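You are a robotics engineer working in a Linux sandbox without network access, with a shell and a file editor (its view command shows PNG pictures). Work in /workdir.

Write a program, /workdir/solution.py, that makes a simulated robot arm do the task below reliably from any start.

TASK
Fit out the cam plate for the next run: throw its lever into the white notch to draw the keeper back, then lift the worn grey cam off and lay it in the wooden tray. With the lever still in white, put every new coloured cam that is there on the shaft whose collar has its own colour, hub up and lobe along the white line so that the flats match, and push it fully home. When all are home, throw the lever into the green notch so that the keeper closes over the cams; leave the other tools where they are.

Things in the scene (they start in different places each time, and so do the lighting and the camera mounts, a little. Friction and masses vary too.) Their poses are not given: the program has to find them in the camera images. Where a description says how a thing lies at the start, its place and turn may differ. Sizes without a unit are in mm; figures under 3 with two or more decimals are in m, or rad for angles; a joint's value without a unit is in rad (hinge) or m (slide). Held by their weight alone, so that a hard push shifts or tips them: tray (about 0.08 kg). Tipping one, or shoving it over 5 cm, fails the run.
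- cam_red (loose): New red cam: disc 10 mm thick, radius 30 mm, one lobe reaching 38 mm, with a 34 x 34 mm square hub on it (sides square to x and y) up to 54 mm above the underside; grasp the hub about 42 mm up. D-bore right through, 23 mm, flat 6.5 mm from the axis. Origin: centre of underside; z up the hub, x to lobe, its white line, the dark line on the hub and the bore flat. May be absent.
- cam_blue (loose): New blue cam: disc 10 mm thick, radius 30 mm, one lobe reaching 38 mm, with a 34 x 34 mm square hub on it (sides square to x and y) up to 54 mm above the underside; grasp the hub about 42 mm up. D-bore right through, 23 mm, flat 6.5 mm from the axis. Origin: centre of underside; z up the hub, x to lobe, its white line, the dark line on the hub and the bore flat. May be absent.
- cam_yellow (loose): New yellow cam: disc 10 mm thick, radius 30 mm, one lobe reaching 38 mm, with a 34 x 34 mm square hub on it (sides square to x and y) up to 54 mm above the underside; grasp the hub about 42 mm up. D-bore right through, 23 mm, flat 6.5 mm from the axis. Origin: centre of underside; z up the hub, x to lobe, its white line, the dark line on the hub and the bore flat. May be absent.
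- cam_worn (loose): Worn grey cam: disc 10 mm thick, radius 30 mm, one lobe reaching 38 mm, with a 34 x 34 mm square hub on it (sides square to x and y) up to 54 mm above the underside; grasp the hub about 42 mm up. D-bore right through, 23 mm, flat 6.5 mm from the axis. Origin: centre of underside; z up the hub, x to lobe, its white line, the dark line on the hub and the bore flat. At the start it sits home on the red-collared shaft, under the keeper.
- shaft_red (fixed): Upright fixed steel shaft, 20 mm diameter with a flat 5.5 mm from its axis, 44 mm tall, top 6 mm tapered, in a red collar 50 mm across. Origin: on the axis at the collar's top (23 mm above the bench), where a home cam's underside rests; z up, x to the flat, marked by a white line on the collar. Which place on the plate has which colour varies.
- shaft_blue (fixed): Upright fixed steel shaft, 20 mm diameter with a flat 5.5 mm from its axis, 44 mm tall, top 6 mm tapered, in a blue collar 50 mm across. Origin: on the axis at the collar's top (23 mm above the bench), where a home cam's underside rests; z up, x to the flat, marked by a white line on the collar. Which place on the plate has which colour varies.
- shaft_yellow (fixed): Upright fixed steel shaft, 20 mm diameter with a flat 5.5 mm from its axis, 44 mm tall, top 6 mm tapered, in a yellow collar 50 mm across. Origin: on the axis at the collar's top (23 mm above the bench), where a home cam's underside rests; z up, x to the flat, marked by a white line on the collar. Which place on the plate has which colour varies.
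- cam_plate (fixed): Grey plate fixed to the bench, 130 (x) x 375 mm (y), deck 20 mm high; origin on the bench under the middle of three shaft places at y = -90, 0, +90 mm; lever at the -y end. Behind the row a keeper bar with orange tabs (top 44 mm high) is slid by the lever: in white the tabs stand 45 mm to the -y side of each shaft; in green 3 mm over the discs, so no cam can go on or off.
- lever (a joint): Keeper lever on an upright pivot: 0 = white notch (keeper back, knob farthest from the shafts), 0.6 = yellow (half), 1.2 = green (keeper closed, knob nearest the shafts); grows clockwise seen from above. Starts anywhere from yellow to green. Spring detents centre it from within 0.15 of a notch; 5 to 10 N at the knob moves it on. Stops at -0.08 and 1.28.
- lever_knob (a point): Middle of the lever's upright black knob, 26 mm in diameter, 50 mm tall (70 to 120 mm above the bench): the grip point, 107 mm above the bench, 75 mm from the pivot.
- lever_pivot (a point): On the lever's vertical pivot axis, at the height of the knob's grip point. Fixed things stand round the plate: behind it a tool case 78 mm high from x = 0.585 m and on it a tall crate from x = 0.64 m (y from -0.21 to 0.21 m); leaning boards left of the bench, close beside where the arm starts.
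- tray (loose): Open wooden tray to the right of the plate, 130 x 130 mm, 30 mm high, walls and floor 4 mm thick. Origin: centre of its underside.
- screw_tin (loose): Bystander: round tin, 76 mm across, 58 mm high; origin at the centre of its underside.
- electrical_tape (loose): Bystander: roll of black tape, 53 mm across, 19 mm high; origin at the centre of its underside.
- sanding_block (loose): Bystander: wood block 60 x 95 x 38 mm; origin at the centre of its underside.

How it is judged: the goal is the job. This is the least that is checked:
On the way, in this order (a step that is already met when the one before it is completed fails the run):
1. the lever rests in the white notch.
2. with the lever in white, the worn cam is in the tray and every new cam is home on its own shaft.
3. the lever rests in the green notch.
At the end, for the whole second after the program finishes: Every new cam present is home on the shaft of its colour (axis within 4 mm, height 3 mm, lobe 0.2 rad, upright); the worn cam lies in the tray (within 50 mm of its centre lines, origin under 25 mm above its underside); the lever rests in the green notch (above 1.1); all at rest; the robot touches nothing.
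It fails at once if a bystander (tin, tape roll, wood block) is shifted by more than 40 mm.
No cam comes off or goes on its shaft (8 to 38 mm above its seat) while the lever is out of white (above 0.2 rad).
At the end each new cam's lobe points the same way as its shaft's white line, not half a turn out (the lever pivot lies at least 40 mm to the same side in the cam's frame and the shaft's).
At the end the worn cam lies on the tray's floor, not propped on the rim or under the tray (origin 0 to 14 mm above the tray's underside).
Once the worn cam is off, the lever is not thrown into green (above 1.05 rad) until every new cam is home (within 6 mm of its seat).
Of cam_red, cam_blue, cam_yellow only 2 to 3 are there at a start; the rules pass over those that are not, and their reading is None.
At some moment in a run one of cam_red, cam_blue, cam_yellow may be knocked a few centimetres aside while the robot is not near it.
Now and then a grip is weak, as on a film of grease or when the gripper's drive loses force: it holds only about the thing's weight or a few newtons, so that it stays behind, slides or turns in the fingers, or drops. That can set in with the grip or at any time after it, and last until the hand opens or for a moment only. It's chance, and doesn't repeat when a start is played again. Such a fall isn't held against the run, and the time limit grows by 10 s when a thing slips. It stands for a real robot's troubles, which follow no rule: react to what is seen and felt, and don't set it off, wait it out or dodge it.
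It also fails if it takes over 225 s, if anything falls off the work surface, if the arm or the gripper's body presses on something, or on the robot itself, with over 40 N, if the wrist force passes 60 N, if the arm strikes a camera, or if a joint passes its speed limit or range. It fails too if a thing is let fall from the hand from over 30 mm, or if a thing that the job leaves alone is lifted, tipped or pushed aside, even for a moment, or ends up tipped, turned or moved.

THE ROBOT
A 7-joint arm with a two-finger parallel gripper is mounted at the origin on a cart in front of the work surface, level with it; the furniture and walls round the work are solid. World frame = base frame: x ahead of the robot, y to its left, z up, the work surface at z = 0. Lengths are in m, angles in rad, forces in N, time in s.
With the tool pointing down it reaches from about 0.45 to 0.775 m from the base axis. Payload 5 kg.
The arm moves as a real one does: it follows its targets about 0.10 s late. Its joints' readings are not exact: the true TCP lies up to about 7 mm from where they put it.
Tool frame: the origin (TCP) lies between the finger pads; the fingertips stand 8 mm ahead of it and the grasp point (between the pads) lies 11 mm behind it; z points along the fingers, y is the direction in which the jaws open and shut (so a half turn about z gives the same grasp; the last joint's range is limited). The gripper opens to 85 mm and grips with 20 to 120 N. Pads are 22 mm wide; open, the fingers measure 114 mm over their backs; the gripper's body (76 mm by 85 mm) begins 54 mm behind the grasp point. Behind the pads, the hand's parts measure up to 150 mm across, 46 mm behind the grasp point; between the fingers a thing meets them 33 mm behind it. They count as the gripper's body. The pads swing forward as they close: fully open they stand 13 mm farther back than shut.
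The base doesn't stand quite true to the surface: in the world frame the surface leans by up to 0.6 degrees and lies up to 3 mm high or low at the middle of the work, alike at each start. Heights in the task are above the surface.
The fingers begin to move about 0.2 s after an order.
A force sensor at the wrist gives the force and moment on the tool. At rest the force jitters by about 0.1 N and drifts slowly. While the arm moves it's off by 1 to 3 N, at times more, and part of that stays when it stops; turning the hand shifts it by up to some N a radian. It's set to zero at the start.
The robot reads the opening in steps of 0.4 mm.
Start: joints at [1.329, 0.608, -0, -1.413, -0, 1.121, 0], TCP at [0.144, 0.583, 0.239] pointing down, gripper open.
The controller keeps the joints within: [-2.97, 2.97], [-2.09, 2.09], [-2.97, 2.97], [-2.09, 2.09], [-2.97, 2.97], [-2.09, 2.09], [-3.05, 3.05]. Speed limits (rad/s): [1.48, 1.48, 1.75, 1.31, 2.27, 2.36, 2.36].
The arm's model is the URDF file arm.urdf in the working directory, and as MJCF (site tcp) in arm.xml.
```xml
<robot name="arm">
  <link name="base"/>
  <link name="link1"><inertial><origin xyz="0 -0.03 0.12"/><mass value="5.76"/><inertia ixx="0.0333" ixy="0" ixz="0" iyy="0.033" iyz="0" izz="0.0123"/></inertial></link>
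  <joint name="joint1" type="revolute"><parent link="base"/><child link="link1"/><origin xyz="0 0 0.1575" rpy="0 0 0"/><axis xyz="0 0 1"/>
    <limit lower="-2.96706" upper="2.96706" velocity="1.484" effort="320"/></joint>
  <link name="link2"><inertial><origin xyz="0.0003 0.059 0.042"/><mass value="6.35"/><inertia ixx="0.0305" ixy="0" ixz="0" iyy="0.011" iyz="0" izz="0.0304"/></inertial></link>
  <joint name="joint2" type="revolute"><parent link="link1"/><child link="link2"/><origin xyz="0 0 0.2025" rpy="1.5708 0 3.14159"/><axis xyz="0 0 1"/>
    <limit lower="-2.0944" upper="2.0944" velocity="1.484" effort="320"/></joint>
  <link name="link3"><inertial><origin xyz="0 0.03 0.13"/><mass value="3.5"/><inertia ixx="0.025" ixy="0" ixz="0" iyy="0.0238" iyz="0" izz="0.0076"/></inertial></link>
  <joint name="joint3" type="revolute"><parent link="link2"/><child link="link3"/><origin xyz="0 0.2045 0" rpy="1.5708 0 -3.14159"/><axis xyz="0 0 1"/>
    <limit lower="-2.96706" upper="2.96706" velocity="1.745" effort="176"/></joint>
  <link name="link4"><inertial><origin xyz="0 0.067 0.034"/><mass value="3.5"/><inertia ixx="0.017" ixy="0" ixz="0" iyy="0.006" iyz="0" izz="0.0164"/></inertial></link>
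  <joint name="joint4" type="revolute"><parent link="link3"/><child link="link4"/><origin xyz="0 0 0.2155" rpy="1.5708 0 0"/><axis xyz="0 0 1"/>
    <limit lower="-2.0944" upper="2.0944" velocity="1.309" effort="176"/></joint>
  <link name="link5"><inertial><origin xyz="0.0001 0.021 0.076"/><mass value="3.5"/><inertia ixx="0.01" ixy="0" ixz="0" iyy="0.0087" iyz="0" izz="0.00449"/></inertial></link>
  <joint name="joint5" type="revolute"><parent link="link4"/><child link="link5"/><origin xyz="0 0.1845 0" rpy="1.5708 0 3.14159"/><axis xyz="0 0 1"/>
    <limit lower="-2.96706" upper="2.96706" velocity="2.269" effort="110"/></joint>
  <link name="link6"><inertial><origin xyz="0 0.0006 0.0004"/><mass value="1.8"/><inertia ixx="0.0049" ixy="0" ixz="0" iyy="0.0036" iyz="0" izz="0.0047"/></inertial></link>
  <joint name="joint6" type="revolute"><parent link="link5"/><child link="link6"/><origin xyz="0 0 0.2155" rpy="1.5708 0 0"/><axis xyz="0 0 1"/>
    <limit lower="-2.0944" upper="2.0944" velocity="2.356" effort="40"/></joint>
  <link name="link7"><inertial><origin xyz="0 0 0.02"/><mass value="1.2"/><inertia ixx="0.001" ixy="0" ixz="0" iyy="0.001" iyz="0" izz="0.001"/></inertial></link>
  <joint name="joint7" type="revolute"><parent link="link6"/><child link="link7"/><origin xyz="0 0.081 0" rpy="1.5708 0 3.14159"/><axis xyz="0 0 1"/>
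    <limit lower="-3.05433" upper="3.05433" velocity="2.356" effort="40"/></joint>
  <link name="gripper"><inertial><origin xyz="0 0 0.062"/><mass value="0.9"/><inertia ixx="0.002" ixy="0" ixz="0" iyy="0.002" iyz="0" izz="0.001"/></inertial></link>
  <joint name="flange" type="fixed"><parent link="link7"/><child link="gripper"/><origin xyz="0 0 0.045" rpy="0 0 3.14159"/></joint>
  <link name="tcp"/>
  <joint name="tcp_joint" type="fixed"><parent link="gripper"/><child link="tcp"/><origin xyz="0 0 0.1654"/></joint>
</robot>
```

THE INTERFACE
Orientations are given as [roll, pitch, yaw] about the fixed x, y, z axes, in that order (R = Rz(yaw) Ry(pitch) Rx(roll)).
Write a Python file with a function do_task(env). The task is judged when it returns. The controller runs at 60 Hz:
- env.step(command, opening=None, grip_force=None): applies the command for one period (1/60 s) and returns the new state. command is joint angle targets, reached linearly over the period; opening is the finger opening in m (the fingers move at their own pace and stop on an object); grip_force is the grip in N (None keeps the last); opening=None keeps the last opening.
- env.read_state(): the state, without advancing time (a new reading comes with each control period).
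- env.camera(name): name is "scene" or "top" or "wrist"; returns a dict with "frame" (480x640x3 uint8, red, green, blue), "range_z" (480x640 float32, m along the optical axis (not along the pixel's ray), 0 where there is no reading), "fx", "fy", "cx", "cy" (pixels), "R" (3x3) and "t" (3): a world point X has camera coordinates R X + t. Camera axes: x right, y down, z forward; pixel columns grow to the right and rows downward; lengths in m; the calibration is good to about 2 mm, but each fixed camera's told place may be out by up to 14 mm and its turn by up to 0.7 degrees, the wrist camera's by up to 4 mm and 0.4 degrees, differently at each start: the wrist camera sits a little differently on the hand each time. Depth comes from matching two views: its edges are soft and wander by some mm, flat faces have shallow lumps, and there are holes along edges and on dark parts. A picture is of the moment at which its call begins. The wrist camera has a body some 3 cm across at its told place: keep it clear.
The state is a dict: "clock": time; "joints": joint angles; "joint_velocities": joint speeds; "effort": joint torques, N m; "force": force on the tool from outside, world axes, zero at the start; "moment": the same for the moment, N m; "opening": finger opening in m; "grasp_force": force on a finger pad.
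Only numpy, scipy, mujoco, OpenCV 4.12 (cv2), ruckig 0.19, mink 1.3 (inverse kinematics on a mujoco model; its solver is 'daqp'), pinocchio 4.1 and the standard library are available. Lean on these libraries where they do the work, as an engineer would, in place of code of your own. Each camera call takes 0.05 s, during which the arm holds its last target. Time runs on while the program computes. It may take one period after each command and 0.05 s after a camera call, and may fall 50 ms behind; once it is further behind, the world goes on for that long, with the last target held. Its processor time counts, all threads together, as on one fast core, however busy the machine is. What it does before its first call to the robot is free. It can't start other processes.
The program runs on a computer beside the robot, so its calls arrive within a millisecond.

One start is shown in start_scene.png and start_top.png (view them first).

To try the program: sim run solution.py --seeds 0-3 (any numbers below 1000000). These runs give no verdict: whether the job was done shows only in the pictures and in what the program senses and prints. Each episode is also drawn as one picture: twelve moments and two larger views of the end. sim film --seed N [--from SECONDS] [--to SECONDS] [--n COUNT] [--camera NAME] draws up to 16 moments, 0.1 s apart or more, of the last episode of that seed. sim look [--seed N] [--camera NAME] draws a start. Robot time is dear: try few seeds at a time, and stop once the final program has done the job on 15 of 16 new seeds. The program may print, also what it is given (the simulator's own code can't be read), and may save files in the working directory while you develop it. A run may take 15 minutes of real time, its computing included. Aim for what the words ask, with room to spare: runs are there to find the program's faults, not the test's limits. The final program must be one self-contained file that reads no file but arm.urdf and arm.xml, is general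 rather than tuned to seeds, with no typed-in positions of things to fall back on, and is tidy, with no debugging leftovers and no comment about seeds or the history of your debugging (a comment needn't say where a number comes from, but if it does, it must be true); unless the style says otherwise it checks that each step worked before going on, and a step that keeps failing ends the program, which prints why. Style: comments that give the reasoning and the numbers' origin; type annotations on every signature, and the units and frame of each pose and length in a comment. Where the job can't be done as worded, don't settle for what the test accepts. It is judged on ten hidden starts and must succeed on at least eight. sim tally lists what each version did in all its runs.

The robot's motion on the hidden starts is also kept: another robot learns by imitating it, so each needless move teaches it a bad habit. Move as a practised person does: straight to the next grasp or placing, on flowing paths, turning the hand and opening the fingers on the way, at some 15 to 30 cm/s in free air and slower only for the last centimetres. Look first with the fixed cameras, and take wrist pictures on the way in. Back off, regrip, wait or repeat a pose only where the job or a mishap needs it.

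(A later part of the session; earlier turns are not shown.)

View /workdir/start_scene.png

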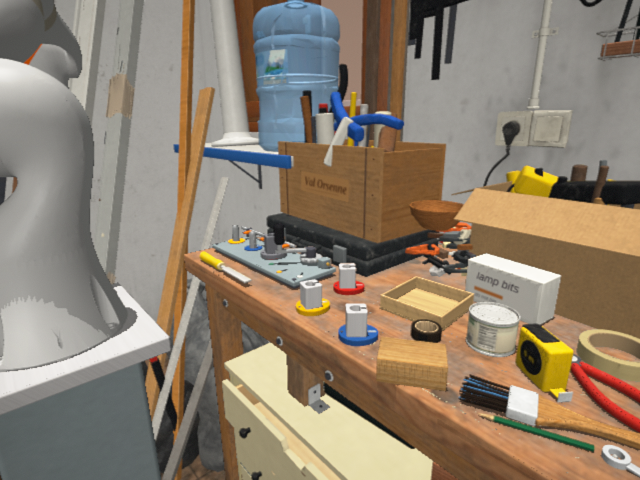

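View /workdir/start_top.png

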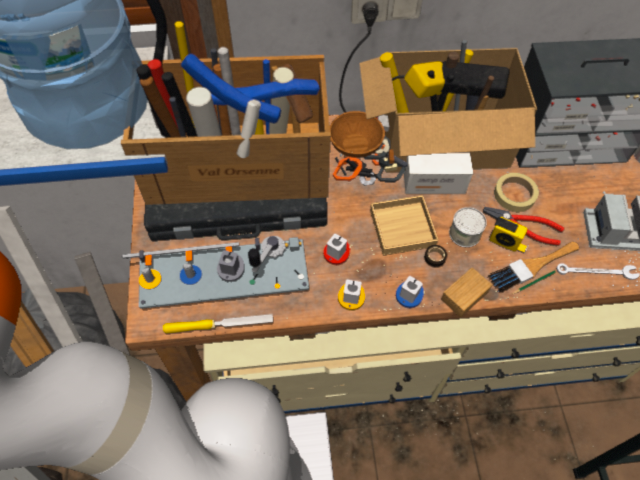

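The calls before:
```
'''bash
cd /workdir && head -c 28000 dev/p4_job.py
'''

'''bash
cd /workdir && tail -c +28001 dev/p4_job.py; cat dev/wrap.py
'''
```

```text
# ---------------------------------------------------------------- the job

TRIES = 8
LOOK_HEIGHT = 0.21  # m, TCP: from here the wrist camera sees the whole plate
HOVER = 0.065  # m above a grasp: the fingertips clear the hub by over 30 mm and don't hide it
MOST_SWING = 0.2  # rad: the hand may tilt this far to make up for a cam that turned in the fingers
TILTED_CRUISE = 0.19  # m, TCP: a tilted hand, and a cam held any way up, clear the knob

# The hand as spheres [x, y, z, radius] (m, tool frame) at JAWS_APART: camera, body, wrist,
# then fingertips, fingers and knuckles.
HAND = np.array([[0.081, 0.009, -0.134, 0.024], [0, 0, -0.105, 0.044], [0, 0, -0.15, 0.044],
                 [0, 0, -0.21, 0.05], [0, 0, -0.29, 0.075]]
                + [[0.0, side * y, z, radius] for side in (-1, 1)
                   for y, z, radius in ((0.031, -0.005, 0.012), (0.040, -0.035, 0.014), (0.052, -0.062, 0.018))])


def hub_grasp(side: int, swing: float) -> Frame:
    """A tool frame (cam frame) with the jaws on the hub: the camera `side` quarter turns from the
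    lobe, and the hand swung by an angle (rad) about the jaws' axis. The more it is swung, the less
    deep it grips, which keeps the fingertips off the disc, or off the bench under a fallen cam."""
    depth = GRASP_BEHIND_TCP - 0.008 * min(abs(swing) / 0.7, 1.0)
    return (frame_at((0, 0, TCP_ON_CAM + GRASP_BEHIND_TCP), side * np.pi / 2) @ twist(np.array([0, 0, 0, 0, swing, 0]))
            @ POINT_DOWN @ frame_at((0, 0, depth)))


def hand_tilt(pose: Pose) -> float:
    """How far (rad) the fingers are from pointing straight down."""
    return float(np.hypot(pose[4], pose[5]))


def drawn_back(pose: Pose) -> Pose:
    """A pose drawn back along the fingers by HOVER."""
    return np.r_[apply(tool_frame(pose), np.array([0, 0, -HOVER])), pose[3:]]


def clearance(poses: Iterable[Pose], obstacles: cKDTree) -> float:
    """The least gap (m) between the hand at some poses and the bench or obstacle points."""
    centres = np.array([apply(tool_frame(pose), HAND[:, :3]) for pose in poses])
    distances = np.minimum(obstacles.query(centres, distance_upper_bound=0.1)[0], centres[..., 2] - 0.004)
    return float((distances - HAND[:, 3]).min())


def crossing(start: Pose, end: Pose, height: float, bow: float = 0.0) -> list[Pose]:
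    """Poses along the way between two poses, at a TCP height (m) and bowed by `bow` (m)."""
    return [np.r_[pose[:2], height, pose[3:]] for pose in start + bowed(end - start, bow, np.linspace(0, 1, 9))]


@dataclass
class Shaft:
    """What is known of one shaft."""
    seat: Array  # m, centre of the collar's top
    yaw: float | None = None  # rad, heading of the white line


class Job:
    """What is known of the scene, and the steps of the job."""

    def __init__(self, env: Any) -> None:
        self.arm = Arm(env)
        self.plate: Frame = np.eye(4)
        self.tray: Frame = np.eye(4)
        self.places: dict[str, float] = {}  # m, each colour's y in the plate frame
        self.shafts: dict[str, Shaft] = {}
        self.cams: dict[str, Frame] = {}  # where each cam was last seen
        self.seen: set[str] = set()  # what the wrist camera has seen so far
        self.done: list[str] = []
        self.put_off: dict[str, int] = {}  # for each hemmed-in cam, how many were done at the time
        self.knob = np.zeros(3)  # m, at bench height
        self.scenery = np.zeros((0, 3))  # m, points on all that stays where it is
        self.tall_scenery = cKDTree(self.scenery)  # the part that a crossing hand could reach
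        self.bare_spots = np.zeros((0, 3))  # m, where a cam can stand on the bench
        self.clutter = np.zeros((0, 3))  # m, points seen from close by round a dropped cam
        self.carried: str | None = None  # the cam last taken, until it has been seen again
        self.in_hand: Frame = np.eye(4)  # the held cam, tool frame
        self.misses = 0  # placings that fell short with the present grasp

    # ---- keeping track of things

    def survey(self) -> None:
        """Map the bench with the top camera, and find the wrist camera's true place on the hand."""
        arm = self.arm
        top = arm.picture("top")
        arm.mount = mount_error(arm.picture(), arm.state["opening"])
        points, colours = top.cloud(1)
        in_reach = near(points, np.zeros(2), 0.90) & (points[:, 0] > 0.3) & (points[:, 2] > -0.04)
        points, colours = points[in_reach], colours[in_reach]
        low = points[points[:, 2] < 0.03][::5]
        bench = level_frame(low, (0.0,), np.percentile(low[:, 2], 35), np.median(low, axis=0))
        points = apply(inverse(bench), points)
        heights = HeightMap(points[points[:, 2] < 0.13], 0.004)
        deck, deck_score = heights.match((0.011, 0.050), plate_weights, 0.22, np.radians(np.arange(-20, 21, 2.5)))
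        self.tray, tray_score = heights.match((0.012, 0.036), tray_weights, 0.12, np.radians(np.arange(-45, 45, 7.5)))
        if deck_score < 0.4 or tray_score < 0.4:
            raise GiveUp("the top camera doesn't show both the plate and the tray")
        self.plate = deck @ frame_at([*-PLATE_CENTRE, 0.0])

        # The worn cam hides the red collar, so red gets the place that is left.
        free = list(SHAFT_PLACES)
        for paint in ("blue", "yellow"):
            spots = points[painted(colours, paint)]
            self.places[paint] = max(free, key=lambda y: near(spots, apply(self.plate, np.array([0, y, 0])), 0.03).sum())
            free.remove(self.places[paint])
        self.places["red"] = free[0]

        # A loose cam is a hub-sized stump with a ring of paint low down round it.
        stumps = [top for top in heights.blobs(0.034, (0.015, 0.070)) if top[2, 3] < 0.065 and not self.on_plate(top[:3, 3])]
        for paint in PAINTS:
            spots = points[painted(colours, paint) & (points[:, 2] < 0.035)]
            counts = [near(spots, stump[:3, 3], LOBE_REACH).sum() for stump in stumps]
            if max(counts, default=0) > 80:  # pixels; a whole disc shows about 250
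                self.cams[paint] = frame_at([*stumps[int(np.argmax(counts))][:2, 3], 0.0], yaw_of(self.plate))
        if len(self.cams) < 2:
            raise GiveUp("the top camera shows fewer than two new cams")

        # The cams and the knob will move, so they are no part of the scenery.
        for cam in self.cams.values():
            points[near(points, cam[:3, 3], 0.055), 2] = 0.0
        points = points[~self.on_plate(points) | (points[:, 2] < 0.05)]
        self.scenery = thinned(points[(points[:, 2] > 0.012) & (points[:, 2] < 0.5)], 0.008)
        ground = HeightMap(points[points[:, 2] < 0.13], 0.008)
        bare = cv2.morphologyEx((np.abs(ground.heights) < 0.011).astype(np.uint8), cv2.MORPH_CLOSE, np.ones((2, 2)))
        room = cv2.distanceTransform(np.pad(bare, 1), cv2.DIST_L2, 3)[1:-1, 1:-1] * ground.cell
        spots = ground.corner + np.argwhere(room > 0.05) * ground.cell
        self.bare_spots = thinned(np.c_[spots, np.zeros(len(spots))], 0.02)

    def on_plate(self, points: Array) -> Array:
        """Which points (m) are over the plate."""
        return np.all(np.abs(apply(inverse(self.plate), points)[..., :2] - PLATE_CENTRE) < PLATE_HALF, axis=-1)

    def register(self, view: View) -> None:
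        """Level the bench frame and place the plate from a wrist view of all of it, then shift the
        top camera's map, which can be 30 mm out, to agree."""
        points = view.cloud(6, TIPS_AHEAD_OF_TCP)[0]
        middle = apply(self.plate, np.r_[PLATE_CENTRE, 0.0])
        deck = np.percentile(points[self.on_plate(points), 2], 45)
        bench = level_frame(points[near(points, middle, 0.25)], (0.0, DECK), deck - DECK, middle)
        self.arm.set_bench(bench)
        view.camera, view.tool = inverse(bench) @ view.camera, inverse(bench) @ view.tool

        seats = [find_collar(view, paint, apply(self.plate, np.array([0, self.places[paint], SEAT])), 0.04)
                 for paint in ("blue", "yellow")]
        if seats[0] is None or seats[1] is None:
            raise Mishap("the blue and yellow collars don't both show")
        row = (seats[0] - seats[1]) / (self.places["blue"] - self.places["yellow"])
        if abs(np.linalg.norm(row) - 1) > 0.05:
            raise Mishap("the collars aren't as far apart as they should be")
        origin = np.mean(seats, axis=0) - row * (self.places["blue"] + self.places["yellow"]) / 2
        self.plate = frame_at([*origin[:2], 0.0], np.arctan2(-row[0], row[1]))
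        shift = frame_at(apply(self.plate, np.r_[PLATE_CENTRE, 0.0]) - middle)
        self.tray, self.scenery, self.bare_spots = shift @ self.tray, apply(shift, self.scenery), apply(shift, self.bare_spots)
        self.tall_scenery = cKDTree(self.scenery[self.scenery[:, 2] > 0.10])
        self.cams = {name: shift @ cam for name, cam in self.cams.items()}
        self.shafts = {paint: Shaft(apply(self.plate, np.array([0, y, SEAT]))) for paint, y in self.places.items()}
        self.cams["worn"] = self.shaft_frame("red")
        if "knob" not in self.note(view):
            raise Mishap("the lever's knob doesn't show")

    def note(self, view: View) -> set[str]:
        """Update the knob, the shafts and the waiting cams from a wrist view.
        Returns what was seen: "knob", "shaft <colour>" and the names of cams."""
        holding = self.arm.held_width is not None
        points, colours = view.cloud(2, TCP_ON_CAM + 0.015 if holding else TIPS_AHEAD_OF_TCP + 0.004)
        cams = find_standing_cams(view, points, colours, {"worn", *PAINTS} - set(self.done))
        self.cams.update(cams)
        seen = set(cams) | self.note_shafts(view, points)
        knob = find_knob(points, self.pivot)
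        if knob is not None and abs(gap(knob, self.pivot) - LEVER_ARM) < 0.005:
            self.knob = knob
            seen.add("knob")
        self.seen |= seen
        return seen

    def note_shafts(self, view: View, points: Array) -> set[str]:
        """Measure the bare collars that show in a wrist view and its points (m). The joint errors
        change by some mm as the hand moves about, so a close view of any collar shifts the hidden
        ones too, and a far view counts only for a shaft that hasn't been seen at all."""
        measured, shifts = set(), []
        for paint, shaft in self.shafts.items():
            close = gap(view.tool[:3, 3], shaft.seat) < 0.13
            deck = points[near(points, shaft.seat, 0.055) & ~near(points, shaft.seat, 0.03), 2]
            deck = deck[np.abs(deck - DECK) < 0.007]
            if paint in self.done or len(deck) < 100 or not (close or shaft.yaw is None):
                continue
            seat = find_collar(view, paint, np.r_[shaft.seat[:2], np.median(deck) + SEAT - DECK], 0.008)
            yaw = None if seat is None else find_white_line(view, seat)
            if yaw is not None:
                shifts += [seat - shaft.seat] if close else []
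                shaft.seat, shaft.yaw = seat, yaw
                measured.add(paint)
        for paint in set(self.shafts) - measured if shifts else ():
            self.shafts[paint].seat += np.mean(shifts, axis=0)
        return {f"shaft {paint}" for paint in measured}

    @property
    def pivot(self) -> Array:
        """The lever's pivot (m), at bench height."""
        return apply(self.plate, PIVOT)

    def lever_yaw(self, angle: float) -> float:
        """Heading (rad) from the knob to the pivot at a lever angle; in yellow it is the plate's x."""
        return yaw_of(self.plate) + YELLOW - angle

    def knob_at(self, angle: float) -> Array:
        """The knob's position (m, at bench height) at a lever angle (rad)."""
        return apply(frame_at(self.pivot, self.lever_yaw(angle)), np.array([-LEVER_ARM, 0, 0]))

    @property
    def lever(self) -> float:
        """The lever angle (rad) when the knob was last seen."""
        x, y, _ = self.pivot - self.knob
        return wrap(self.lever_yaw(0.0) - np.arctan2(y, x))

    def lever_from_bar(self, view: View) -> float | None:
        """The lever angle (rad) from its bar, which shows while the fingers hide the knob."""
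        x, y, z = (apply(inverse(self.plate), view.cloud(2)[0]) - PIVOT).T
        bar = (np.abs(z - LEVER_BAR_TOP) < 0.006) & (np.abs(np.hypot(x, y) - 0.042) < 0.012) & (-x > 0.9 * np.abs(y))
        return YELLOW + float(np.median(np.arctan2(y[bar], -x[bar]))) if bar.sum() > 30 else None

    def shaft_frame(self, paint: str) -> Frame:
        """A shaft's frame; until its line is seen it is taken to face along the plate."""
        shaft = self.shafts[paint]
        return frame_at(shaft.seat, yaw_of(self.plate) if shaft.yaw is None else shaft.yaw)

    def find_tray(self, view: View) -> None:
        """Refine the tray's frame from a wrist view, if enough of its rim shows."""
        points = view.cloud(2, TCP_ON_CAM + 0.015)[0]
        points = points[near(points, self.tray[:3, 3], 0.13)]
        if len(points) > 500:
            yaws = yaw_of(self.tray) + np.radians([-4, 0, 4])
            tray, score = HeightMap(points, 0.002).match((0.020, 0.036), tray_weights, 0.11, yaws)
            floor = points[near(points, tray[:3, 3], 0.05), 2]
            if score > 0.4 and len(floor) > 100:
                self.tray = frame_at((0, 0, np.median(floor) - TRAY_FLOOR)) @ tray

    def check_hold(self, view: View) -> Frame:
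        """Measure how the cam sits in the fingers. Returns its frame at the moment of the view."""
        held = find_held_cam(view, self.in_hand)
        if held is None:
            raise Mishap("the cam can't be made out in the fingers")
        self.in_hand = held
        return view.tool @ held

    def in_place(self, name: str, cam: Frame) -> bool:
        """Whether a cam at a frame is where the job wants it. The tolerances allow for the joint
        errors between two views; a cam that isn't on its shaft or the floor is much farther out."""
        if tilt_of(cam) > 0.12:
            return False
        if name == "worn":
            x, y, z = (inverse(self.tray) @ cam)[:3, 3]
            return max(abs(x), abs(y)) < 0.04 and z < TRAY_FLOOR + 0.007
        local = inverse(self.shaft_frame(name)) @ cam
        return gap(local[:3, 3], np.zeros(2)) < 0.006 and abs(local[2, 3]) < 0.003 and abs(yaw_of(local)) < 0.2

    # ---- planning

    @property
    def swing(self) -> float:
        """The angle (rad) between the held cam's axis and the hand's."""
        return tilt_of(POINT_DOWN @ self.in_hand)

    def hop(self, goal: Pose, hover: float = 0.0) -> float:
        """Queue a hop to a goal, clear of everything on the way, and plumb for the last `hover` (m).
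        Returns when (s, plan clock) the hand is over the goal."""
        holding = self.arm.held_width is not None
        tilted = max(hand_tilt(goal), hand_tilt(self.arm.goal), self.swing * holding) > 0.15
        hang = (self.in_hand[2, 3] if holding else TIPS_AHEAD_OF_TCP) + 0.016

        def least_height(path: Array) -> Array:
            tops = np.full(len(path), 0.058)  # the tin, the tallest loose thing
            for cam in [*self.cams.values(), *map(self.shaft_frame, self.shafts)]:
                tops = np.maximum(tops, near(path, cam[:3, 3], 0.075) * apply(cam, CAM_POINTS)[:, 2].max())
            tops[near(path, self.knob, 0.070)] = KNOB_TOP
            # A funnel over the goal rounds the corner between crossing and descent.
            funnel = goal[2] + hover + np.minimum(np.linalg.norm(path - goal[:2], axis=1), 0.025)
            return np.maximum(TILTED_CRUISE if tilted else tops + hang, funnel if hover else np.zeros(len(path)))

        # Bow away from the crate and the boxes by as little as gives the camera room.
        for bow in (0.0, 0.015, 0.03, 0.045, 0.06):
            way = crossing(self.arm.goal, goal, TILTED_CRUISE if tilted else KNOB_TOP, bow)
            if clearance(way[1:-1], self.tall_scenery) > min(0.018, clearance([way[0], way[-1]], self.tall_scenery) - 0.003):
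                break
        return self.arm.hop(goal, bow, least_height)

    def obstacles(self, name: str) -> cKDTree:
        """Points on all that the hand must keep clear of while it handles a cam."""
        knob = [self.knob + [KNOB_RADIUS * np.cos(a), KNOB_RADIUS * np.sin(a), z]
                for a in np.arange(0, 6.2, 0.5) for z in np.linspace(0.07, KNOB_TOP, 6)]
        others = [apply(cam, CAM_POINTS) for other, cam in self.cams.items() if other != name]
        fixed = np.vstack([self.scenery[~self.on_plate(self.scenery)] if self.on_plate(self.cams[name][:3, 3])
                           else self.scenery, self.clutter])
        fixed = fixed[cam_distance(apply(inverse(self.cams[name]), fixed)) > 0.006]
        return cKDTree(np.vstack([fixed, knob, *others]), balanced_tree=False, compact_nodes=False)

    def choose_grasp(self, name: str) -> Frame:
        """A grasp (tool frame in the cam frame) that the arm can reach with the hand clear: along
        the hub if that can be done, and then the side that takes the least turning."""
        cam, here, obstacles = self.cams[name], self.arm.goal, self.obstacles(name)

        def rate(grasp: Frame, swing: float) -> tuple[float, list[Pose]]:
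            """A grasp's cost (about rad of turning) and the poses that the hand must pass."""
            take = tool_pose(cam @ grasp)
            if hand_tilt(take) > 1.0:
                return np.inf, []
            poses, cost = [drawn_back(take), take], abs(take[3] - here[3]) + 0.5 * abs(take[3])
            if swing == 0:
                put = self.tray_pose(self.tray_yaw(take[3])) if name == "worn" else tool_pose(self.shaft_frame(name) @ grasp)
                poses += [drawn_back(put), put]
                cost += abs(put[3] - take[3]) + 0.5 * abs(put[3])
                if name != "worn":  # a camera that trails the hand can't see the shaft on the way in
                    cost += 2.0 * max(-put[3] - 0.3, 0)
            tilted = hand_tilt(take) > UPRIGHT / 2
            way_in = crossing(here, poses[0], TILTED_CRUISE) if tilted else []
            room = clearance(way_in[1:] + poses, obstacles)
            if room < (-0.003 if tilted else -0.006):  # the spheres are roomier than the hand
                return np.inf, []
            return cost + 500 * max(0.012 - room, 0), way_in[-1:] + poses[:3]

        for size in (0.0, 0.3, 0.55, 0.8, 0.95, 1.1, 1.25, 1.4, 1.55, 1.7, 1.85, 2.0):
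            grasps = [(hub_grasp(side, swing), swing) for side in range(4) for swing in {size, -size}]
            for (cost, way), grasp in sorted(((rate(*grasp), grasp[0]) for grasp in grasps), key=lambda rated: rated[0][0]):
                if cost < np.inf and self.arm.can_follow(way):
                    return grasp
        raise HemmedIn(f"the hand can't get at the {name} cam where it lies")

    def choose_rest(self, name: str) -> Pose:
        """A pose that stands the held cam on bare bench, or the worn one in the tray. If the wrist can't
        tilt that far, one that lays it down again with its hub to the right: the arm can lean
        the hand that way, and nothing tall stands there."""
        here, obstacles = self.arm.goal, self.obstacles(name)
        spots = self.bare_spots[obstacles.query(self.bare_spots + [0, 0, 0.02])[0] > 0.055]
        spots = sorted(spots, key=lambda spot: gap(spot, here))[:40]
        in_tray = [self.tray[:3, 3] + [0, 0, TRAY_FLOOR]] if name == "worn" else []
        held = tool_frame(here) @ self.in_hand
        held[:3, 3] = 0.0
        standing = [frame_at((0, 0, 0), yaw) for yaw in np.arange(12) * np.pi / 6]
        lying = [frame_at((0, 0, 0), heading - np.arctan2(held[1, 2], held[0, 2])) @ held for heading in (-1.85, -1.55, -1.25)]

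        def can_be_righted(cam: Frame) -> bool:
            takes = [tool_pose(cam @ hub_grasp(side, 1.1)) for side in range(4)]
            return any(hand_tilt(take) < 1.0 and clearance([take, drawn_back(take)], obstacles) > 0.0 for take in takes)

        for attitudes, places in ((standing, in_tray), (standing, spots), (lying, spots)):
            rests = []
            for attitude in attitudes:
                body = apply(attitude, CAM_POINTS)
                foot = np.r_[(body[:, :2].min(axis=0) + body[:, :2].max(axis=0)) / 2, body[:, 2].min()]
                rests += [self.pose_for(frame_at(spot - foot) @ attitude) for spot in places]
            rests = [rest for rest in rests if hand_tilt(rest) < 1.15 and clearance([rest], obstacles) > 0.003]
            if attitudes is lying:
                rests = [rest for rest in rests if can_be_righted(tool_frame(rest) @ self.in_hand)]
            for rest in sorted(rests, key=lambda rest: np.linalg.norm((rest - here) * [5, 5, 0, 1, 1, 1])):
                way = [*crossing(here, rest, TILTED_CRUISE), raised(rest, HOVER), drawn_back(rest)]
                if clearance(way, obstacles) > 0.008 and self.arm.can_follow([way[0], way[-3], rest, way[-1]]):
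                    return rest
        raise GiveUp(f"there is no room to set the {name} cam down")

    def pose_for(self, cam: Frame) -> Pose:
        """The pose that brings the held cam to a frame."""
        return tool_pose(cam @ inverse(self.in_hand))

    def tray_pose(self, yaw: float) -> Pose:
        """The pose, at a yaw (rad), that sets a well-held cam in the tray. Boxes stand close behind,
        so it goes 12 mm short of the middle, which leaves its lobe 11 mm clear of the wall."""
        x, y, z = self.tray[:3, 3]
        return np.array([x - 0.012, y, z + TRAY_FLOOR + TCP_ON_CAM, yaw, 0.0, 0.0])

    def tray_yaw(self, yaw: float) -> float:
        """The hand's yaw (rad) at the tray, nearest to a given one, that turns the camera away from
        the boxes. It goes to the right, where it leads the way and sees the tray early."""
        def cost(option: float) -> float:
            put = self.tray_pose(option)
            return abs(option - yaw) + 200 * max(0.02 - clearance([put, drawn_back(put)], self.tall_scenery), 0)

        return min(np.arange(-2.1, -0.6, 0.2), key=cost)

    def knob_pose(self, knob: Array) -> Pose:
        """The grasp of the knob at a position (m), with the jaws along its arc: the pads then push
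        it squarely, whatever their friction."""
        x, y, _ = self.pivot - knob
        return np.array([knob[0], knob[1], KNOB_GRIP - GRASP_BEHIND_TCP, np.arctan2(y, x), 0.0, 0.0])

    # ---- steps

    def come_to_plate(self) -> None:
        """Sweep in over the plate, and measure it in passing. The straight line from the start
        draws the hand in towards the base, away from the leaning boards."""
        arm = self.arm
        over = apply(self.plate, np.array([-0.025, -0.10, LOOK_HEIGHT]))
        arm.opening = JAWS_APART
        arm.move(np.r_[over, yaw_of(self.plate), 0, 0], FREE_SPEED)
        arm.run(arm.end - 0.47)  # about over the middle shaft
        self.register(arm.picture())

    def come_down(self, thing: str, expected: Pose, aim: Callable[[], Pose]) -> bool:
        """Hop to the grasp of a thing, correcting the descent with a picture taken on the way down;
        aim() gives the grasp from the latest picture. If that is too far from the expected one to
        steer onto, the hand stops short above it. Returns whether it goes on to the grasp."""
        arm = self.arm
        known = thing in self.seen
        over = self.hop(expected, HOVER) if known else self.hop(raised(expected, HOVER + 0.025))
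        arm.run(over - 0.25)
        while known and arm.pose[2] > expected[2] + HOVER + 0.012:
            arm.tick()
        if thing not in self.note(arm.picture()):
            raise Mishap("it isn't where it was last seen")
        grasp = aim()
        if known and gap(grasp, expected) < 0.007 and abs(grasp[3] - expected[3]) < 0.12:
            arm.move(grasp)
            return True
        if known:
            arm.halt()
        return False

    def throw_lever(self, notch: float) -> None:
        """Grip the knob, swing it round its pivot into a notch (rad), check, and let go."""
        arm = self.arm
        if not any(self.come_down("knob", self.knob_pose(self.knob), lambda: self.knob_pose(self.knob)) for _ in range(3)):
            raise Mishap("the hand can't settle over the knob")
        arm.grip(2 * KNOB_RADIUS)
        start, swing = self.lever, notch - self.lever
        origin = self.knob_pose(self.knob_at(start))
        arc = arm.add(Stroke(lambda s: self.knob_pose(self.knob_at(start + s * swing)) - origin,
                             LEVER_ARM * abs(swing), abs(swing), 0.12))
        zero = arm.steady_force
        while arm.now < arc.end:  # drive along the arc; yield along the lever, and a little in height
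            along = np.array([np.cos(arm.pose[3]), np.sin(arm.pose[3]), 0.0])
            arm.give_way(zero, np.outer(along, along) + np.diag([0, 0, 0.5]))
            arm.tick()
        arm.opening = JAWS_APART  # the fingers take longer to start than the picture does
        angle = self.lever_from_bar(arm.picture())
        arm.release()
        if angle is None or abs(angle - notch) > 0.1:  # the detent draws it in from 0.15
            raise Mishap("the lever didn't follow into the notch")
        self.knob = self.knob_at(notch)

    def pick(self, name: str) -> None:
        """Take a cam by its hub."""
        arm = self.arm
        for _ in range(4):
            grasp = self.choose_grasp(name)
            take = tool_pose(self.cams[name] @ grasp)
            if hand_tilt(take) > UPRIGHT / 2:  # a fallen cam: go by the picture that found it, and gently
                self.hop(drawn_back(take))
                arm.move(take, 0.05, start=arm.end - 0.1)
                break
            if self.come_down(name, take, lambda: tool_pose(self.cams[name] @ grasp)):
                break
        else:
            raise Mishap("the hand can't settle over it")
        self.in_hand = inverse(grasp)
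        arm.grip(2 * HUB_HALF)
        self.carried, self.clutter, self.misses = name, self.clutter[:0], 0

    def carry(self, goal: Pose) -> float:
        """Set off with the held cam, yielding sideways while a shaft may still be guiding it.
        Returns when (s, plan clock) the hand will be over the goal."""
        arm = self.arm
        zero, start, over = arm.steady_force, arm.pose, self.hop(goal)
        while arm.strokes and gap(arm.pose, start) < 0.003 and arm.pose[2] < SEAT + SHAFT_HEIGHT + TCP_ON_CAM:
            arm.give_way(zero)
            arm.tick()
        return over

    def lay_in_tray(self) -> None:
        """Carry the held worn cam to the tray and set it down on the floor."""
        arm = self.arm
        yaw = self.tray_yaw(arm.goal[3])
        over = self.carry(raised(self.tray_pose(yaw), 0.075))
        arm.run(over - 0.45)
        view = arm.picture()
        self.check_hold(view)
        self.note(view)
        self.find_tray(view)
        if self.swing > MOST_SWING:
            raise Mishap("it has swung in the fingers")
        plain = self.tray_pose(yaw)  # right for a cam that hasn't moved in the fingers
        put = self.pose_for(frame_at(plain[:3] - [0, 0, TCP_ON_CAM], yaw_of(tool_frame(plain) @ self.in_hand)))
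        arm.move(np.r_[put[:2], arm.goal[2], put[3:]])
        arm.move(raised(put, 0.004), start=over - 0.3)
        arm.run(arm.end - 0.12)
        if not arm.lower(put[2] - 0.010, lambda height: 0.010, 3.0):
            raise Mishap("the tray's floor wasn't felt")
        self.let_go("worn")

    def put_on_shaft(self, paint: str) -> None:
        """Carry the held cam to its shaft, feel it over the taper and push it home."""
        arm = self.arm
        arm.run(self.carry(raised(self.pose_for(self.shaft_frame(paint)), 0.085)) - 0.4)
        view = arm.picture()
        self.check_hold(view)
        self.note(view)
        if self.shafts[paint].yaw is None:
            raise Mishap("the collar's white line doesn't show")
        if self.swing > MOST_SWING:
```

```text
    raise Mishap("it has swung in the fingers")
        home = self.pose_for(self.shaft_frame(paint))
        arm.move(np.r_[home[:2], arm.goal[2], home[3:]])
        arm.move(raised(home, SHAFT_HEIGHT + 0.003), start=arm.end - 0.35)
        arm.run(arm.end - 0.12)
        # A square hit gives about 2 N for each mm/s, so creep only where one can come: the shaft's top and the seat.
        heights = home[2] + np.array([0.001, 0.010, SHAFT_HEIGHT - 0.010, SHAFT_HEIGHT - 0.006, SHAFT_HEIGHT - 0.002])
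        lowest = self.shafts[paint].seat[2] + TCP_ON_CAM - 0.008  # the fingertips stay off the disc
        arm.lower(lowest, lambda height: np.interp(height, heights, [0.008, 0.08, 0.08, 0.025, 0.012]), 6.0)
        self.let_go(paint)

    def let_go(self, name: str) -> None:
        """Release the held cam if a picture shows it in its place."""
        cam = self.check_hold(self.arm.picture())
        if not self.in_place(name, cam):
            self.misses += 1
            raise Mishap("it stopped short of its place")
        self.cams[name] = cam
        self.arm.release()

    def set_down(self, name: str) -> None:
        """Put a cam that is held askew down on bare bench, upright if that can be done."""
        arm = self.arm
        rest = self.choose_rest(name)
        self.carry(raised(rest, 0.010))
        arm.run(arm.end - 0.1)
        if not arm.lower(rest[2] - 0.012, lambda height: 0.012, 3.0):
            raise Mishap("the bench wasn't felt")
        self.cams[name] = arm.tool @ self.in_hand
        arm.release()

    def transfer(self, name: str) -> None:
        """Bring a cam to its place, from the hand if it is still held."""
        if self.arm.held_width is None:
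            if abs(self.lever - WHITE) > 0.15:  # a falling cam can knock it
                self.throw_lever(WHITE)
            cam = self.cams[name]
            others = set(self.cams) - {name, *self.done, *self.put_off}
            if others and tilt_of(cam) > 1.0 and not self.on_plate(cam[:3, 3]):
                raise HemmedIn(f"the {name} cam is on its side, and righting it takes room")
            self.pick(name)
        if hand_tilt(self.arm.goal) > UPRIGHT / 2 or self.swing > MOST_SWING:  # a fallen cam may shift as it is taken
            self.carry(np.r_[self.arm.goal[:2], TILTED_CRUISE, self.arm.goal[3:]])
            self.arm.run()
            self.check_hold(self.arm.picture())
        if self.swing > MOST_SWING or self.misses >= 2:
            self.set_down(name)
            raise Mishap("it had to be set down for a better grasp")
        if name == "worn":
            self.lay_in_tray()
        else:
            self.put_on_shaft(name)

    # ---- recovery

    def back_off(self) -> None:
        """Open the hand and draw it back until the camera can see what it has left."""
        arm = self.arm
        arm.release()
        if arm.goal[2] < 0.09 or hand_tilt(arm.goal) > 0.15 or gap(arm.goal, self.knob) < 0.04:
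            arm.move(drawn_back(arm.goal))
        arm.run(arm.end + 0.15)

    def look_at(self, spot: Array) -> View:
        """Take a picture of the ground round a spot (m), from as near above it as the reach and the
        crate allow. The hand stands a little short, since its fingers hide what is behind them."""
        x = np.clip(spot[0] - 0.03, np.sqrt(max(0.42 ** 2 - spot[1] ** 2, 0.36 ** 2)), 0.49)
        self.hop(np.array([x, spot[1], LOOK_HEIGHT, 0.0, 0.0, 0.0]))
        self.arm.run(self.arm.end + 0.1)
        return self.arm.picture()

    def measure_plate_again(self) -> bool:
        """Measure the plate with the hand at rest over it, which completes that step."""
        self.register(self.look_at(apply(self.plate, np.r_[PLATE_CENTRE, 0.0]) + [0, 0.03, 0]))
        return True

    def find_knob_again(self) -> bool:
        """See where the lever stands after a mishap. It is always thrown afresh, so returns False."""
        self.back_off()
        if "knob" not in self.note(self.arm.picture()) and "knob" not in self.note(self.look_at(self.knob_at(YELLOW))):
            raise Mishap("the knob doesn't show")
        return False

    def find_cam_again(self, name: str) -> bool:
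        """After a mishap, find the cam, or for one still held get a fresh view of its shaft.
        Returns whether it is in its place."""
        arm = self.arm
        if arm.held_width is not None:
            if name != "worn" and self.swing <= MOST_SWING:
                self.carry(np.r_[self.shafts[name].seat[:2] - [0.02, 0.06], TILTED_CRUISE, 0, 0, 0])
                arm.run(arm.end + 0.1)
                self.note(arm.picture())
            return False
        lost_at = arm.tool[:3, 3] if name == self.carried else self.cams[name][:3, 3]
        self.carried = None
        self.back_off()
        view = arm.picture()
        found = hand_tilt(arm.goal) < 0.15 and name in self.note(view)
        for offset in (0.0, 0.15, -0.15, 0.3, -0.3):  # m along the bench
            if found:
                break
            spot = np.array([lost_at[0], np.clip(lost_at[1] + offset, self.tray[1, 3] - 0.1, self.plate[1, 3] + 0.09), 0.0])
            view = self.look_at(spot)
            found = name in self.note(view) or self.note_fallen(view, name, spot)
        if not found:
            raise GiveUp(f"the {name} cam can't be found")
        points = view.cloud(3, TIPS_AHEAD_OF_TCP + 0.004, crisp=True)[0]
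        self.scenery = self.scenery[~view.sees_through(self.scenery)]  # the top camera's smear would block good grasps
        self.clutter = points[(points[:, 2] > 0.012) & near(points, self.cams[name][:3, 3], 0.15)]
        return self.in_place(name, self.cams[name])

    def note_fallen(self, view: View, name: str, spot: Array) -> bool:
        """Search a wrist view round a spot (m) for a cam in any attitude. Returns whether it is there."""
        points, colours = view.cloud(2, TIPS_AHEAD_OF_TCP + 0.004, crisp=True)
        ground = np.where(self.on_plate(points), SEAT + 0.004, TRAY_FLOOR + 0.004)
        keep = (points[:, 2] > ground) & (points[:, 2] < 0.14) & (np.abs(points[:, :2] - spot[:2]) < [0.15, 0.19]).all(axis=1)
        for other in set(self.cams) - {name}:
            keep &= cam_distance(apply(inverse(self.cams[other]), points)) > 0.004
        cam = find_fallen_cam(view, points[keep], colours[keep], name)
        if cam is not None:
            self.cams[name] = cam
        return cam is not None

    # ---- the whole job

    def attempt(self, step: str, action: Callable[[], None], recover: Callable[[], bool], resumed: bool = False) -> None:
        """Do a step. After a mishap, or if the step is resumed, recover() first looks afresh and
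        tells whether it is done anyway."""
        for tries in range(TRIES):
            try:
                if (tries == 0 and not resumed) or not recover():
                    action()
                print(f"{self.arm.state['clock']:5.1f} s  {step}: done")
                return
            except Mishap as mishap:
                print(f"{self.arm.state['clock']:5.1f} s  {step}: {mishap}")
                self.arm.halt()
        raise GiveUp(f"{step} failed {TRIES} times")

    def run(self) -> None:
        """Do the steps in the order that the task sets."""
        arm = self.arm
        self.survey()
        self.attempt("measure the plate", self.come_to_plate, self.measure_plate_again)
        self.attempt("lever to white", lambda: self.throw_lever(WHITE), self.find_knob_again)
        put_off = self.put_off
        while waiting := set(self.cams) - set(self.done):
            # The worn cam first; then always the nearest, but red last, when its collar has been seen.
            name = min(waiting, key=lambda n: (put_off.get(n, -1), n != "worn", n == "red", gap(self.cams[n][:3, 3], arm.goal)))
            try:
                self.attempt(f"{name} cam", lambda: self.transfer(name), lambda: self.find_cam_again(name), name in put_off)
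                self.done.append(name)
            except HemmedIn as reason:
                put_off[name] = len(self.done)
                if all(put_off.get(other) == len(self.done) for other in waiting):
                    raise
                print(f"{arm.state['clock']:5.1f} s  {reason}; taking the others first")
        self.attempt("lever to green", lambda: self.throw_lever(GREEN), self.find_knob_again)
        arm.move(drawn_back(arm.goal))
        arm.run(arm.end + 0.1)


def do_task(env: Any) -> None:
    """Entry point."""
    try:
        Job(env).run()
    except GiveUp as reason:
        print(f"Stopped: {reason}")

np.set_printoptions(suppress=True)


# ---- development logging
import pickle as _pk, time as _tm, traceback as _tb
_do=do_task
class _Env:
    def __init__(s,e): s.e=e; s.log=[]; s.pics=[]; s.job=None
    def read_state(s): return s.e.read_state()
    def camera(s,n):
        c=s.e.camera(n); return c
    def step(s,q,o=None,g=None):
        st=s.e.step(q,o,g); a=_J[0].arm; s.log.append((a.pose,np.array(q),st,o))
        if np.linalg.norm(st['force'])>38: print('F',round(st['clock'],2),st['force'].round(1),(a.pose[:3]*1000).round(1))
        return st
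_J=[None]
_i=Job.__init__
def _init(s,env): _J[0]=s; _i(s,env)
Job.__init__=_init
_p=Arm.picture
def _pic(s,name='wrist'):
    v=_p(s,name); s.env.pics.append((s.state['clock'],name,v)); return v
Arm.picture=_pic
_f=lambda T:f"{(T[:3,3]*1000).round(1)} yaw {yaw_of(T):.3f} tilt {tilt_of(T):.3f}"
_n=Job.note
def _note(s,v,*a,**k):
    t=_tm.process_time(); r=_n(s,v,*a,**k); t=_tm.process_time()-t
    o=[]
    for n in sorted(r):
        if n=='knob': o.append(f"knob {s.lever:.3f} r{gap(s.knob,s.pivot)*1000:.1f}")
        elif n.startswith('shaft'): h=s.shafts[n[6:]]; o.append(f"{n} {(h.seat*1000).round(1)} {h.yaw:.3f}")
        else: o.append(f"{n} {(s.cams[n][:3,3]*1000).round(1)} {yaw_of(s.cams[n]):.3f}")
    print(f"    . {s.arm.state['clock']:.1f} #{len(s.arm.env.pics)-1} {t*1000:.0f}ms",'; '.join(o)); return r
Job.note=_note
_c=Job.check_hold
def _ch(s,v):
    r=_c(s,v); print(f"    . {s.arm.state['clock']:.1f} #{len(s.arm.env.pics)-1} held {(s.in_hand[:3,3]*1000).round(1)} at",_f(r)); return r
Job.check_hold=_ch
_l=Job.lever_from_bar
def _lb(s,v):
    r=_l(s,v); print('    . bar',r); return r
Job.lever_from_bar=_lb
_nf=Job.note_fallen
def _nf2(s,v,n,p):
    t=_tm.process_time();r=_nf(s,v,n,p); print(f'    . #{len(s.arm.env.pics)-1} fallen',r and _f(s.cams[n]),round(_tm.process_time()-t,2)); return r
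Job.note_fallen=_nf2
_cg=Job.choose_grasp
def _cg2(s,n):
    t=_tm.process_time();r=_cg(s,n); print(f'    . grasp {n}',tool_pose(s.cams[n]@r).round(2),f'swing {tilt_of(r@POINT_DOWN):.2f} {(_tm.process_time()-t)*1000:.0f}ms'); return r
Job.choose_grasp=_cg2
_cr=Job.choose_rest
def _cr2(s,n):
    t=_tm.process_time();r=_cr(s,n); print(f'    . rest {n}',r.round(2),f'{(_tm.process_time()-t)*1000:.0f}ms'); return r
Job.choose_rest=_cr2
_h=Arm.hop
def _h2(s,g,b,l):
    if b: print('    . bow',b)
    return _h(s,g,b,l)
Arm.hop=_h2
def do_task(env):
    e=_Env(env)
    try: _do(e)
    except BaseException: print(_tb.format_exc())
    j=_J[0]
    key=int(abs(e.pics[0][2].camera[0,3])*1e6)%1000000
    print('log',key,'plate',_f(j.plate),'tray',_f(j.tray),'mount',(j.arm.mount*1000).round(1))
    _pk.dump({k:v for k,v in j.__dict__.items() if k not in('arm','shafts','tall_scenery')}|{'shafts':{k:(v.seat,v.yaw) for k,v in j.shafts.items()}},open(f'/workdir/data/job_{key}.pkl','wb'))
    _pk.dump((e.log,[(t,n,v.__dict__|{'depth':(np.clip(v.depth,0,3.2)*2e4).astype('u2')}) for t,n,v in e.pics[:38]]),open(f'/workdir/data/run_{key}.pkl','wb'))
```

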